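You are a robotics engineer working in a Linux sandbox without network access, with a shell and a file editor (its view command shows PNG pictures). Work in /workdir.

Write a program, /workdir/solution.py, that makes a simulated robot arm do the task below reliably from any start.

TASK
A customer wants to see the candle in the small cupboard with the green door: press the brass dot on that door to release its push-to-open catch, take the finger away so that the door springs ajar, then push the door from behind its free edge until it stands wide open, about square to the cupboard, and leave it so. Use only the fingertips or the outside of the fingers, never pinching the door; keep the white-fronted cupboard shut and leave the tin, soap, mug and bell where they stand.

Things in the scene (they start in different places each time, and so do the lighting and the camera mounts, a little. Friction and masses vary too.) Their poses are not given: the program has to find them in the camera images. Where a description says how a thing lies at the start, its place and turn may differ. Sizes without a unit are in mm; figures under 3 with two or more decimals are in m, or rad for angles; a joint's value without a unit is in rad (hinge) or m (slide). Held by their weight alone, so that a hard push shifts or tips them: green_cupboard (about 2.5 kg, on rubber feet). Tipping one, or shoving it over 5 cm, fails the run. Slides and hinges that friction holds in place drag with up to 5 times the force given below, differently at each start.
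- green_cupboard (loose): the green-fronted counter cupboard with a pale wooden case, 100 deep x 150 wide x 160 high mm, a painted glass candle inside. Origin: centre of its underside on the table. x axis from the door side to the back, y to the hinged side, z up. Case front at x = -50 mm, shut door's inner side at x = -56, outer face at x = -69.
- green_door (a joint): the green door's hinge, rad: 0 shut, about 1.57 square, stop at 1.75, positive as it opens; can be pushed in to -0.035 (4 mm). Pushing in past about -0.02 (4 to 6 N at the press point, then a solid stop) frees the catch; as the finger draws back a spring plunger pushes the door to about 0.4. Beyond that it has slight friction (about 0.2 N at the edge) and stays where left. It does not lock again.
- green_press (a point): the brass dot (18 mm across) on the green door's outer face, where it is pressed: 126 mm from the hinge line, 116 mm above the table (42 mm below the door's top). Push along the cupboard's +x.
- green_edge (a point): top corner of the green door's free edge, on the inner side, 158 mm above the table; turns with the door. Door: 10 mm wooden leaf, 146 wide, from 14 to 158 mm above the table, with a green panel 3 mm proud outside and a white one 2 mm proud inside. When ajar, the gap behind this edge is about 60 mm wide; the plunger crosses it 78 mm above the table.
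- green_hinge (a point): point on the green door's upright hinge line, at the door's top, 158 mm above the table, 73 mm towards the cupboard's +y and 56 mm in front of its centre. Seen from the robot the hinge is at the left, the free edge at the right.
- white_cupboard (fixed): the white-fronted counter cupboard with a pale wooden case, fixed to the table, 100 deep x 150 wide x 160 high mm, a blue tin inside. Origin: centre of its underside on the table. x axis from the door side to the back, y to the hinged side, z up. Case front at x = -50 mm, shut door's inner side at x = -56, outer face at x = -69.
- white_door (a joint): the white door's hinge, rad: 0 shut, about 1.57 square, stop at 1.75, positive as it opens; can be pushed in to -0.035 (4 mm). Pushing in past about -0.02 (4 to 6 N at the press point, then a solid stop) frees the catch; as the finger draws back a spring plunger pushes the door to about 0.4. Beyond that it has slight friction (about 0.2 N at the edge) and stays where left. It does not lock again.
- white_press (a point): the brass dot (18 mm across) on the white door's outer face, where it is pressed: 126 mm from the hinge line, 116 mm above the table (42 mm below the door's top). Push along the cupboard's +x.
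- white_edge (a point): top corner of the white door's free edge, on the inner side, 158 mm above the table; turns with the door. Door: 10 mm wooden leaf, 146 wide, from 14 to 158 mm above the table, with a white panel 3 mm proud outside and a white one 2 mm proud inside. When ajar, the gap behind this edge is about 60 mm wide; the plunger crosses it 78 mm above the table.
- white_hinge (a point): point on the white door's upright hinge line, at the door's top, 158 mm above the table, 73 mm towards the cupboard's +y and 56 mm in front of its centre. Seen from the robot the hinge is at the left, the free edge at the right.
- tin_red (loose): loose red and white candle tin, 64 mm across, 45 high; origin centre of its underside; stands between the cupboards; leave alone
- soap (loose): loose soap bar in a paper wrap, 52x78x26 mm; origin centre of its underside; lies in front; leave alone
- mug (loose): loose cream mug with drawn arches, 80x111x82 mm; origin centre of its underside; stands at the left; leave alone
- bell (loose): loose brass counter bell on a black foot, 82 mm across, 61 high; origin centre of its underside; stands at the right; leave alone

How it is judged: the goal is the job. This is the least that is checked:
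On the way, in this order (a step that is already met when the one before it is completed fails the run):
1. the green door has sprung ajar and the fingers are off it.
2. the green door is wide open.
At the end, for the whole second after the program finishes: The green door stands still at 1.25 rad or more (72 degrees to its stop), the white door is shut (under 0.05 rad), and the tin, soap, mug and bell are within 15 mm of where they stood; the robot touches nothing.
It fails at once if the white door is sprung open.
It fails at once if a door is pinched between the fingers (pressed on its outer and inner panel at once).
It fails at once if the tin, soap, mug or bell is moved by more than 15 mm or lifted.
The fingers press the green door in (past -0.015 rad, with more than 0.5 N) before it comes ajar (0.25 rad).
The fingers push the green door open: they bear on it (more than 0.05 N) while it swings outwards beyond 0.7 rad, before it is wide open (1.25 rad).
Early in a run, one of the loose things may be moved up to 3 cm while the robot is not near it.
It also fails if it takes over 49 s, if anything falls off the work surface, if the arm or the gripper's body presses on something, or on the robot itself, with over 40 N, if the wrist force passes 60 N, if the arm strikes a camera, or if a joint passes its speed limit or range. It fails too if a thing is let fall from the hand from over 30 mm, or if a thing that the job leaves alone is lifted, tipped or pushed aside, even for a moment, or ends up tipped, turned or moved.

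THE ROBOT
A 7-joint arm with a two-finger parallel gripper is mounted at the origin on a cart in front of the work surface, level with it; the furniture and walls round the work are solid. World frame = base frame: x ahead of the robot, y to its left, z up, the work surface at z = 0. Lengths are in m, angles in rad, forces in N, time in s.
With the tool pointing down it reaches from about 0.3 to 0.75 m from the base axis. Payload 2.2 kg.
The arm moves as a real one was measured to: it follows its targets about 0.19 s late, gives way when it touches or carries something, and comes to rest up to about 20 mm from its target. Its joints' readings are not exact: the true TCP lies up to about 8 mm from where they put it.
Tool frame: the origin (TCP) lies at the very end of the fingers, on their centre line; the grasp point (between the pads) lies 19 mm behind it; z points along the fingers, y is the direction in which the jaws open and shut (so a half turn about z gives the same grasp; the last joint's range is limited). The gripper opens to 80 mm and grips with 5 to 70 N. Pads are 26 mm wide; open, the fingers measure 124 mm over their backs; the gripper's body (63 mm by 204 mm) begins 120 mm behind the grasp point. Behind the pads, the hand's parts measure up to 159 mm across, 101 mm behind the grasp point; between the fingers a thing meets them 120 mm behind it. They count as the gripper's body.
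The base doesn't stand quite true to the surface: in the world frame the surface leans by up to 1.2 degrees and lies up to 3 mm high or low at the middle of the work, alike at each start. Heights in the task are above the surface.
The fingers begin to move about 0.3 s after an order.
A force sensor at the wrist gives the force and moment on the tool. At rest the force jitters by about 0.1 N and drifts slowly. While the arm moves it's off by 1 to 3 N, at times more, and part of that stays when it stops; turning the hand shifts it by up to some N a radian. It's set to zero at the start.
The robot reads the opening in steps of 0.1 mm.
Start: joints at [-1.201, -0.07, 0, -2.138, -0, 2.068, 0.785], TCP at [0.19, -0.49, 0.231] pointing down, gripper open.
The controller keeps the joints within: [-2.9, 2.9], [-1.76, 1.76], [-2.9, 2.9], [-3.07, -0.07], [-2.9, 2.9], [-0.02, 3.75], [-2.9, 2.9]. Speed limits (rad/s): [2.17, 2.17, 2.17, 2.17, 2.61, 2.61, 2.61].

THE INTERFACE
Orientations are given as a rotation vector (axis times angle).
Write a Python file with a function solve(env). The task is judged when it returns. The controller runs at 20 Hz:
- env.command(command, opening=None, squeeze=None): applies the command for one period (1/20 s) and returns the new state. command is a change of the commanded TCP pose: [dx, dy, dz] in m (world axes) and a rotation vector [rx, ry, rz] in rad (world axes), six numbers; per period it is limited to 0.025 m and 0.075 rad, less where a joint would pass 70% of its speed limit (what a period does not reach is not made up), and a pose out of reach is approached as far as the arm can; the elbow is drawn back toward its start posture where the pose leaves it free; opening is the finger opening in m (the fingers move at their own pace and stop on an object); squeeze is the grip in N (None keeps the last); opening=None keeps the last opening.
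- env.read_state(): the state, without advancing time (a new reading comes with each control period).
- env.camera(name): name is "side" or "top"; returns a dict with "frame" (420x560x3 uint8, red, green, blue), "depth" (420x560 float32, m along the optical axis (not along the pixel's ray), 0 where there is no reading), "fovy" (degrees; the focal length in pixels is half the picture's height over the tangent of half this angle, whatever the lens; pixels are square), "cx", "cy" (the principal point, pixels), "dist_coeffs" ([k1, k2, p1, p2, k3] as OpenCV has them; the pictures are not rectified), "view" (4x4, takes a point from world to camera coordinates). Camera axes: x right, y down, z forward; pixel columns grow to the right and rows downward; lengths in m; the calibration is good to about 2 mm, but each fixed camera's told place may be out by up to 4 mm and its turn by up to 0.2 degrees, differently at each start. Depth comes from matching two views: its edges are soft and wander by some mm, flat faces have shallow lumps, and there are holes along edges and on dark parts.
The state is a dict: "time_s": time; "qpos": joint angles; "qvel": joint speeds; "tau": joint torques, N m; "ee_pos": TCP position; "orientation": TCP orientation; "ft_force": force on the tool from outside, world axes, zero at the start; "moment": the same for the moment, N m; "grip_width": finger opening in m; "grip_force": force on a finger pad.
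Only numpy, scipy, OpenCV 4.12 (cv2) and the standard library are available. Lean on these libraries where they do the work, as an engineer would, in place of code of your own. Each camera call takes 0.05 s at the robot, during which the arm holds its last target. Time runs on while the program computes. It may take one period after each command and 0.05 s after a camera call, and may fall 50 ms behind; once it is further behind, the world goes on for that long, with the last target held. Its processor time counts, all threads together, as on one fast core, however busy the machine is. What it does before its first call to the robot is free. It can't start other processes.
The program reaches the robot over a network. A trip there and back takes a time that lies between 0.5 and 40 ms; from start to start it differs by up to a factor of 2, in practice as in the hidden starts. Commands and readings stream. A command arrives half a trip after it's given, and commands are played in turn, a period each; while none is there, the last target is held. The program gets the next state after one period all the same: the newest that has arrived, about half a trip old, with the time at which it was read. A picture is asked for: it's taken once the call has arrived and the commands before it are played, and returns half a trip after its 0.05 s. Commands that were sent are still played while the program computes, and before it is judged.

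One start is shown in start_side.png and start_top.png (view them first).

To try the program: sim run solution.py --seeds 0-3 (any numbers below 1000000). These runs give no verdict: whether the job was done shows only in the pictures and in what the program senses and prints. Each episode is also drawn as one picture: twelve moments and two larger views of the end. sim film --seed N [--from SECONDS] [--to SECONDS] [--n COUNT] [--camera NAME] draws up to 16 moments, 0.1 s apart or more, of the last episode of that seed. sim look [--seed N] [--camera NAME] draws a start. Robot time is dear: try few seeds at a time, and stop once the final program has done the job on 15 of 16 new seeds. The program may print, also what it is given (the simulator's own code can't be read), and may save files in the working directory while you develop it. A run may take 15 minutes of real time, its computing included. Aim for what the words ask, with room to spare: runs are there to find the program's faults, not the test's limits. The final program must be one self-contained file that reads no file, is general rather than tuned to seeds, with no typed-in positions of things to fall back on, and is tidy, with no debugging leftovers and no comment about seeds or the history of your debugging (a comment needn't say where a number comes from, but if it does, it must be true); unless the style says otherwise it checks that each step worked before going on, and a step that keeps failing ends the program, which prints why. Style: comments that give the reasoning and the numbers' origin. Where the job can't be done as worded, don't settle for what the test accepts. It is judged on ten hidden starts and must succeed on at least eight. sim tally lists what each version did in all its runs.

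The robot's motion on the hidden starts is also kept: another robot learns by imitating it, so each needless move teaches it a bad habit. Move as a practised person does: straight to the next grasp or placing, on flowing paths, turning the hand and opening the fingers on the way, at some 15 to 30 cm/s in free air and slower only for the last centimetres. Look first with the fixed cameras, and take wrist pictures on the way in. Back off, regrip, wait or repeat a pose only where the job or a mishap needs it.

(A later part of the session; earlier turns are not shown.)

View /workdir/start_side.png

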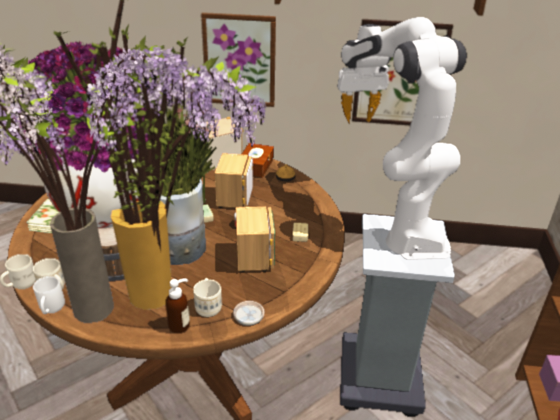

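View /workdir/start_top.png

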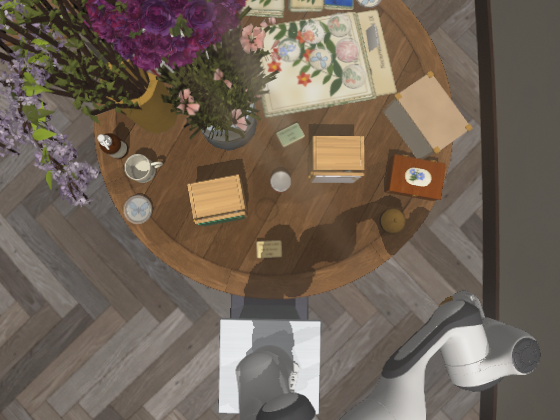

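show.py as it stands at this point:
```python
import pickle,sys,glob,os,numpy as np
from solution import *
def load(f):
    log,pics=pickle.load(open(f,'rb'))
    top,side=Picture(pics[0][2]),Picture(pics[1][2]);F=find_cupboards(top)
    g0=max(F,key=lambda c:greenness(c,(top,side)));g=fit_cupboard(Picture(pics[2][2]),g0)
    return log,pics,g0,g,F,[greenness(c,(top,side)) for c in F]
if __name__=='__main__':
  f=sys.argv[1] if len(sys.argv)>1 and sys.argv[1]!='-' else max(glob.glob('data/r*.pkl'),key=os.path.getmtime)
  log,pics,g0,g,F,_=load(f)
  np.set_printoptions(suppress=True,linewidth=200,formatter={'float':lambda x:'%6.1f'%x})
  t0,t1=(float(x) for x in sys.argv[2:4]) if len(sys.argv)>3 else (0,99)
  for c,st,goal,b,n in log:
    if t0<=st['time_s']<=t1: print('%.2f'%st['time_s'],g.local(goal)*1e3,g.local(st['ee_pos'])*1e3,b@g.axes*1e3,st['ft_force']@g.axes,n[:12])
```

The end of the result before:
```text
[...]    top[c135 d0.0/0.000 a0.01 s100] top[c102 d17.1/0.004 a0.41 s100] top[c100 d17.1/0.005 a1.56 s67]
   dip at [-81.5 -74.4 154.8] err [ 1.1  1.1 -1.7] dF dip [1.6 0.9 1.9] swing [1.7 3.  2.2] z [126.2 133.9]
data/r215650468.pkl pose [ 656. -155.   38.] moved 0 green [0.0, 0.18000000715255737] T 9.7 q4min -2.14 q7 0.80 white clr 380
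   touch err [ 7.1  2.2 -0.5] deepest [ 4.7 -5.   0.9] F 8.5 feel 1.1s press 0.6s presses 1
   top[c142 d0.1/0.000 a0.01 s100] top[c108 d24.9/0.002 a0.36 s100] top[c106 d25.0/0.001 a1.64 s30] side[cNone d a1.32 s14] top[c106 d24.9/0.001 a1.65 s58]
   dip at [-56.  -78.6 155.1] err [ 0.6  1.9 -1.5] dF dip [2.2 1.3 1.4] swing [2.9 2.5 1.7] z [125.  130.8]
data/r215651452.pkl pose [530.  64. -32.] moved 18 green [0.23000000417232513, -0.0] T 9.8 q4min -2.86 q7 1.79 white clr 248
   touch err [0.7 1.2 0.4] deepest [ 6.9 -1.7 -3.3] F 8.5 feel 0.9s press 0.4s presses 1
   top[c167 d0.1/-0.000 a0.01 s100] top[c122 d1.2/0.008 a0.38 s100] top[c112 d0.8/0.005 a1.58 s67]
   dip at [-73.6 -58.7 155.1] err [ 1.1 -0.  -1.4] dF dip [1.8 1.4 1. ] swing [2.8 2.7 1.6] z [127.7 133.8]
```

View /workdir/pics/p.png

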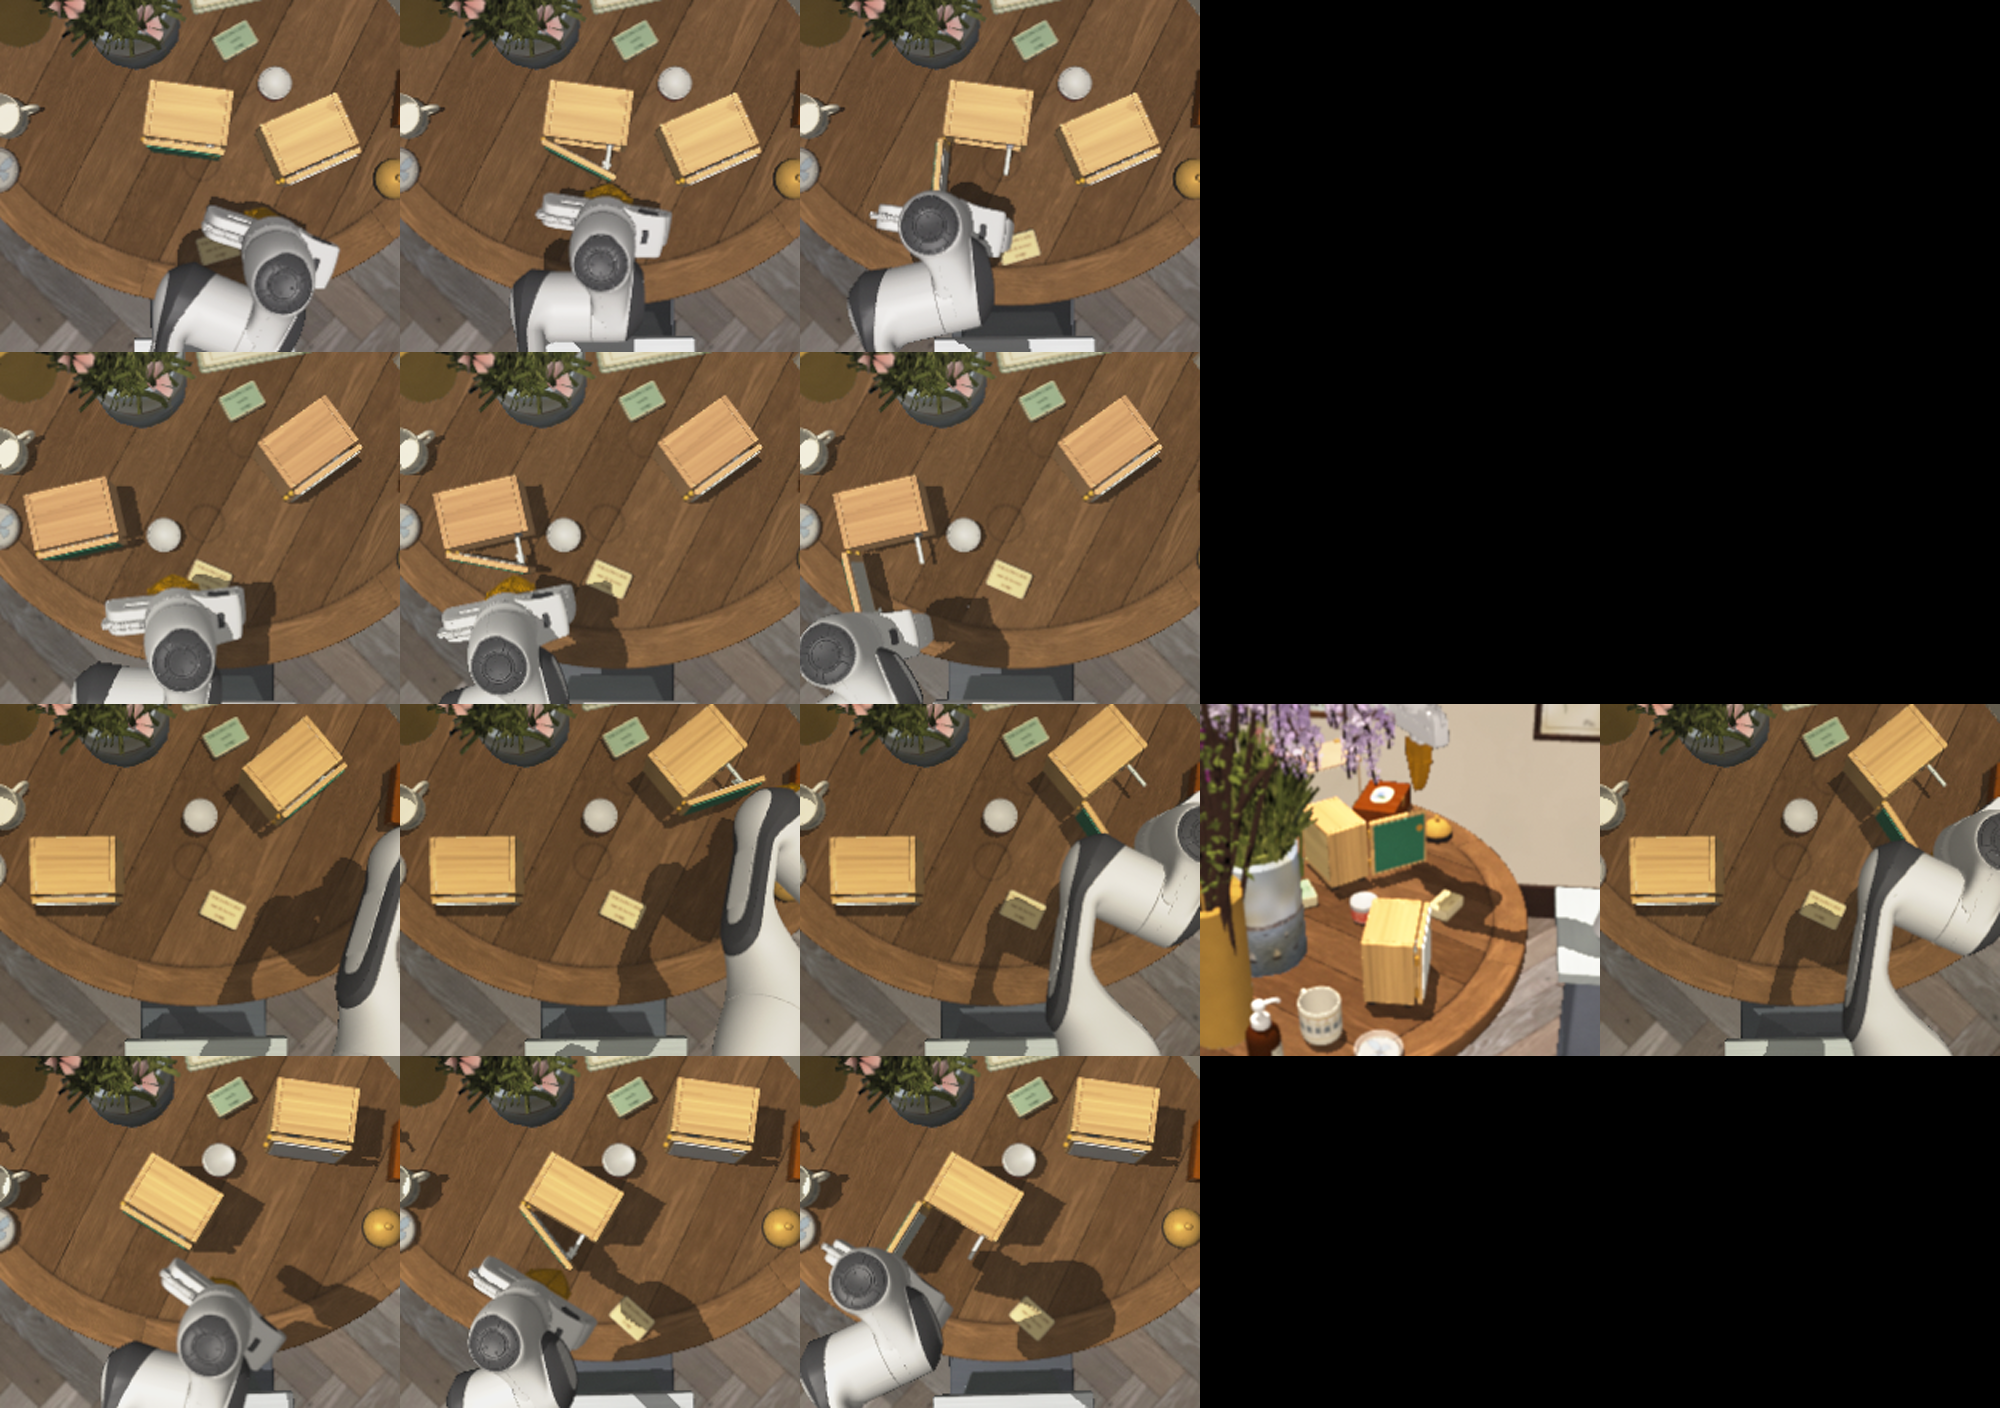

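```bash
cd /workdir; python3 - <<'E'
from show import *
for f in sorted(glob.glob('data/r*.pkl'),key=os.path.getmtime)[-4:]:
    log,pics,g0,g,F,_=load(f);h=fit_cupboard(Picture(pics[3][2]),g)
    print(f,[round(p[0]['time_s'],2) for p in pics],g0.local(h.origin),h.origin-g0.origin,g.local(pics[2][0]['ee_pos']))
E
sim film --seed 1 --from 1.6 --to 4.6 --n 16 --camera top; sim film --seed 0 --from 2.4 --to 5.4 --n 16 --camera top;  python3 show.py data/r215650468.pkl 1.5 5.2
```

```text
data/r215648581.pkl [0.06, 0.12, 2.33, 5.8, 9.72] [ 0.02212007 -0.00528592  0.        ] [ 0.02116897 -0.00831344  0.        ] [-0.16277797 -0.1384034   0.22232921]
data/r215649168.pkl [0.06, 0.12, 2.89, 6.21, 10.07] [-0.00140532 -0.01700503  0.        ] [ 0.00249042 -0.01688028  0.        ] [-0.15545136 -0.1412762   0.21734858]
data/r215650468.pkl [0.07, 0.13, 2.01, 5.79, 9.77, 9.84, 9.92] [ 0.01132462 -0.02206659  0.        ] [ 0.02259397 -0.010232    0.        ] [-0.20050614 -0.0490429   0.22088556]
data/r215651452.pkl [0.06, 0.12, 2.49, 5.96, 9.82] [0.00807849 0.01694454 0.        ] [0.0159263  0.00993643 0.        ] [-0.09219725 -0.16141152  0.22304915]
picture: /workdir/pics/part_2_1.png
picture: /workdir/pics/part_3_0.png
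1.53 [-263.7  -52.0  226.9] [-326.6  -42.3  227.0] [  -1.9   -4.2    0.5] [   3.1    2.8    1.2] approach/sol
1.58 [-249.8  -52.1  226.8] [-313.0  -44.3  226.4] [  -1.9   -4.5    0.5] [   3.8    3.5   -0.6] approach/sol
1.63 [-236.0  -52.2  226.5] [-299.4  -45.7  225.7] [  -2.0   -4.7    0.5] [   3.4    3.8   -0.5] approach/sol
1.68 [-222.2  -52.3  225.6] [-285.8  -46.5  225.1] [  -2.0   -5.0    0.6] [   3.2    3.3    0.6] approach/sol
1.73 [-208.5  -52.4  224.0] [-272.4  -47.3  225.0] [  -2.0   -5.3    0.7] [   3.7    3.9   -0.2] approach/sol
1.78 [-195.7  -52.5  221.2] [-259.0  -48.2  225.2] [  -1.9   -5.5    0.8] [   3.1    4.8    1.7] approach/sol
1.83 [-184.7  -52.6  217.5] [-245.6  -49.1  225.5] [  -1.9   -5.8    0.9] [   4.1    4.0    3.4] approach/sol
1.88 [-175.4  -52.7  213.0] [-232.2  -49.7  225.4] [  -1.8   -6.0    0.9] [   3.8    5.1    3.2] approach/sol
1.93 [-167.5  -52.8  207.5] [-219.0  -49.7  224.5] [  -1.7   -6.1    1.0] [   5.7    3.7    1.4] approach/sol
2.06 [-160.8  -52.8  201.1] [-189.7  -48.6  217.0] [  -1.5   -6.3    1.0] [   4.2    5.6    1.5] approach/sol
2.11 [-155.0  -52.9  193.5] [-181.3  -48.3  212.4] [  -1.4   -6.6    1.0] [   5.1    5.6    0.7] approach/sol
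2.16 [-149.7  -52.9  184.2] [-175.2  -48.4  208.1] [  -1.1   -6.8    1.1] [   5.2    5.5    0.3] approach/sol
2.21 [-145.5  -52.9  175.2] [-170.2  -49.5  203.9] [  -0.9   -7.1    1.2] [   5.3    5.4    0.8] approach/sol
2.26 [-142.0  -53.0  166.8] [-165.7  -51.0  199.3] [  -0.7   -7.3    1.3] [   5.0    4.9    1.7] approach/sol
2.31 [-139.0  -53.0  159.2] [-161.4  -52.4  193.8] [  -0.5   -7.4    1.6] [   4.4    4.3    2.4] approach/sol
2.36 [-136.3  -53.0  152.3] [-157.4  -53.1  187.4] [  -0.4   -7.4    1.8] [   3.6    5.3    1.7] approach/sol
2.41 [-133.7  -53.0  146.1] [-153.7  -53.4  180.4] [  -0.1   -7.4    1.9] [   3.5    4.6    1.8] approach/sol
2.46 [-131.1  -53.0  140.5] [-150.1  -53.7  173.2] [   0.2   -7.4    1.9] [   3.3    5.1    1.2] approach/sol
2.51 [-128.6  -53.0  135.5] [-146.3  -54.1  165.8] [   0.5   -7.3    1.9] [   3.5    6.1    2.0] approach/sol
2.56 [-126.1  -53.0  131.1] [-142.1  -54.4  157.9] [   0.8   -7.3    1.8] [   4.1    5.7    0.4] approach/sol
2.61 [-123.5  -53.0  127.2] [-137.9  -54.4  149.8] [   1.1   -7.2    1.7] [   3.7    5.6    2.3] approach/sol
2.66 [-120.9  -53.0  123.9] [-134.2  -54.2  142.0] [   1.2   -7.1    1.7] [   4.1    5.1    2.0] approach/sol
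2.71 [-118.2  -53.0  121.1] [-131.3  -53.7  135.1] [   1.3   -7.0    1.8] [   3.5    4.4    0.7] approach/sol
2.76 [-115.6  -53.0  118.8] [-129.3  -53.1  129.6] [   1.4   -7.0    2.1] [   3.4    5.4    1.4] approach/sol
2.81 [-113.0  -53.0  117.0] [-128.0  -52.7  125.7] [   1.5   -7.0    2.4] [   3.4    5.5    0.9] approach/sol
2.86 [-110.5  -53.0  115.7] [-127.0  -52.4  123.3] [   1.7   -7.0    2.7] [   3.5    5.5    0.1] approach/sol
2.91 [-108.1  -53.0  114.7] [-125.5  -52.4  122.0] [   2.2   -7.0    2.9] [   2.4    5.6    0.8] approach/sol
2.96 [-105.8  -53.0  114.0] [-123.2  -52.7  121.3] [   2.8   -7.1    3.0] [   1.7    5.9    1.3] approach/sol
3.01 [-103.7  -53.0  113.5] [-119.8  -53.0  120.6] [   3.5   -7.1    2.9] [   2.3    5.9    1.3] approach/sol
3.06 [-101.8  -53.0  113.3] [-115.7  -53.1  119.4] [   4.1   -7.1    2.7] [   2.6    5.1    1.1] approach/sol
3.11 [-100.1  -53.0  113.1] [-111.3  -52.7  117.6] [   4.7   -7.1    2.3] [   3.3    4.8    1.2] approach/sol
3.16 [ -98.6  -53.0  113.1] [-107.4  -52.0  115.3] [   4.9   -7.2    2.0] [   4.0    5.0    1.2] approach/sol
3.21 [ -97.1  -53.0  113.1] [-104.4  -51.2  113.1] [   4.9   -7.3    1.8] [   4.3    5.2   -0.1] press/spring
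3.26 [ -95.6  -53.0  113.1] [-102.5  -50.7  111.6] [   4.8   -7.6    2.0] [   4.4    5.9    0.2] press/spring
3.31 [ -94.1  -53.0  113.1] [-101.4  -50.9  111.0] [   4.8   -7.9    2.2] [   3.7    6.5    0.4] press/spring
3.36 [ -92.6  -53.0  113.1] [-100.8  -52.3  111.6] [   4.8   -8.2    2.6] [   2.7    6.5    0.5] press/spring
3.41 [ -91.1  -53.0  113.1] [-100.1  -54.2  113.0] [   5.0   -8.4    2.8] [   3.2    5.2    1.3] press/spring
3.46 [ -89.6  -53.0  113.1] [ -99.0  -56.0  114.6] [   5.3   -8.2    2.8] [   2.7    5.3    1.9] press/spring
3.51 [ -88.1  -53.0  113.1] [ -97.2  -56.8  115.7] [   5.7   -7.7    2.6] [   2.6    5.4    1.7] press/spring
3.56 [ -86.6  -53.0  113.1] [ -94.8  -56.0  115.8] [   6.0   -7.1    2.2] [   2.8    5.3    1.1] press/spring
3.61 [ -85.1  -53.0  113.1] [ -92.0  -54.2  115.2] [   6.2   -6.7    1.8] [   3.4    5.8    0.4] press/spring
3.66 [ -83.6  -53.0  113.1] [ -89.3  -52.4  114.2] [   6.2   -6.5    1.5] [   3.4    5.9    0.6] press/spring
3.71 [ -82.1  -53.0  113.1] [ -87.2  -51.0  113.0] [   6.0   -6.6    1.3] [   3.8    6.1    0.6] press/spring
3.76 [ -80.6  -53.0  113.1] [ -86.0  -50.5  112.2] [   5.8   -6.9    1.3] [   4.1    6.4    0.2] press/spring
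3.81 [ -79.1  -53.0  113.1] [ -85.4  -51.3  112.0] [   5.6   -7.3    1.5] [   3.6    6.4    0.5] press/spring
3.86 [ -77.6  -53.0  113.1] [ -85.2  -53.1  112.4] [   5.5   -7.5    1.6] [   3.2    6.3    0.5] press/spring
3.91 [ -76.1  -53.0  113.1] [ -84.7  -55.1  113.2] [   5.6   -7.5    1.7] [   2.4    6.1    1.1] press/spring
3.96 [ -74.6  -53.0  113.1] [ -83.8  -56.4  114.0] [   5.9   -7.2    1.7] [   2.6    5.5    0.9] press/spring
4.01 [ -73.1  -53.0  113.1] [ -82.1  -56.3  114.2] [   6.2   -6.7    1.6] [   2.7    5.6    1.0] press/spring
4.06 [ -71.6  -53.0  113.1] [ -79.8  -55.0  114.0] [   6.5   -6.2    1.4] [   3.3    5.6    1.2] press/spring
4.11 [ -70.1  -53.0  113.1] [ -76.9  -53.1  113.5] [   6.7   -5.9    1.2] [   3.8    5.5    1.0] press/spring
4.16 [ -68.6  -53.0  113.1] [ -74.1  -51.3  112.9] [   6.7   -5.9    1.2] [   3.9    6.0    1.4] press/spring
4.21 [ -67.1  -53.0  113.1] [ -72.0  -50.2  112.5] [   6.5   -6.2    1.2] [   2.8    5.6    1.0] press/spring
4.26 [ -65.6  -53.0  113.1] [ -71.5  -50.8  112.6] [   6.2   -6.6    1.3] [   0.7    7.0    1.6] press/spring
4.31 [ -63.3  -53.0  113.1] [ -72.2  -52.3  112.7] [   6.2   -6.8    1.3] [   2.8    6.0    0.7] press/spring
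4.36 [ -61.8  -53.0  113.1] [ -72.5  -54.3  113.1] [   6.4   -6.9    1.4] [   3.0    5.6    1.6] press/spring
4.41 [ -60.3  -53.0  113.1] [ -71.9  -55.8  113.5] [   6.8   -6.7    1.4] [   1.7    5.8    1.8] press/spring
4.46 [ -58.8  -53.0  113.1] [ -70.8  -55.9  113.3] [   7.4   -6.3    1.3] [  -2.2    6.4    3.2] press/spring
4.51 [ -56.6  -53.0  113.1] [ -70.2  -55.5  113.1] [   7.4   -6.0    1.3] [  -3.7    5.1    3.9] press/spring
4.56 [ -54.3  -53.0  113.1] [ -69.6  -55.6  113.2] [   7.4   -5.7    1.3] [  -3.5    4.6    3.5] press/spring
4.61 [ -52.3  -53.0  113.1] [ -69.2  -55.7  113.3] [   7.4   -5.4    1.3] [  -3.2    4.9    2.8] press/spring
4.66 [ -50.9  -53.0  113.1] [ -68.9  -55.9  113.4] [   7.4   -5.0    1.3] [  -2.6    5.0    1.7] press/spring
4.71 [ -49.8  -53.0  113.1] [ -68.1  -55.7  113.4] [   7.4   -4.6    1.2] [  -2.6    4.0    1.7] press/spring
4.76 [ -48.9  -53.0  113.1] [ -67.1  -55.7  113.5] [   7.4   -4.2    1.2] [  -3.7    3.9    2.3] press/spring
4.81 [ -48.0  -53.0  113.1] [ -66.8  -55.9  113.5] [   7.4   -3.8    1.1] [  -5.1    4.9    3.3] press/spring
4.86 [ -70.5  -53.0  113.1] [ -67.0  -56.0  113.3] [   7.4   -3.6    1.1] [  -4.6    5.6    3.9] follow/sprin
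4.91 [ -75.6  -53.0  113.4] [ -66.9  -56.0  113.3] [   7.5   -3.4    1.1] [  -5.5    5.6    4.4] follow/sprin
4.96 [ -82.1  -53.0  114.1] [ -67.7  -56.4  113.1] [   7.5   -3.2    1.1] [  -1.6    6.9    3.7] follow/sprin
5.01 [ -89.0  -53.0  115.5] [ -69.3  -56.8  112.5] [   7.5   -3.0    1.0] [   0.2    6.7    3.0] follow/sprin
5.06 [ -95.9  -53.0  117.5] [ -71.3  -57.1  111.7] [   7.6   -2.8    1.1] [   0.8    7.1    2.6] follow/sprin
5.11 [-102.4  -53.0  120.3] [ -74.1  -57.4  110.7] [   7.7   -2.5    1.2] [   1.7    6.5    2.2] follow/sprin
5.16 [-108.6  -53.0  123.8] [ -77.5  -57.7  110.1] [   7.8   -2.3    1.3] [   1.6    6.2    1.6] follow/sprin
```

View /workdir/pics/part_2_1.png

View /workdir/pics/part_3_0.png

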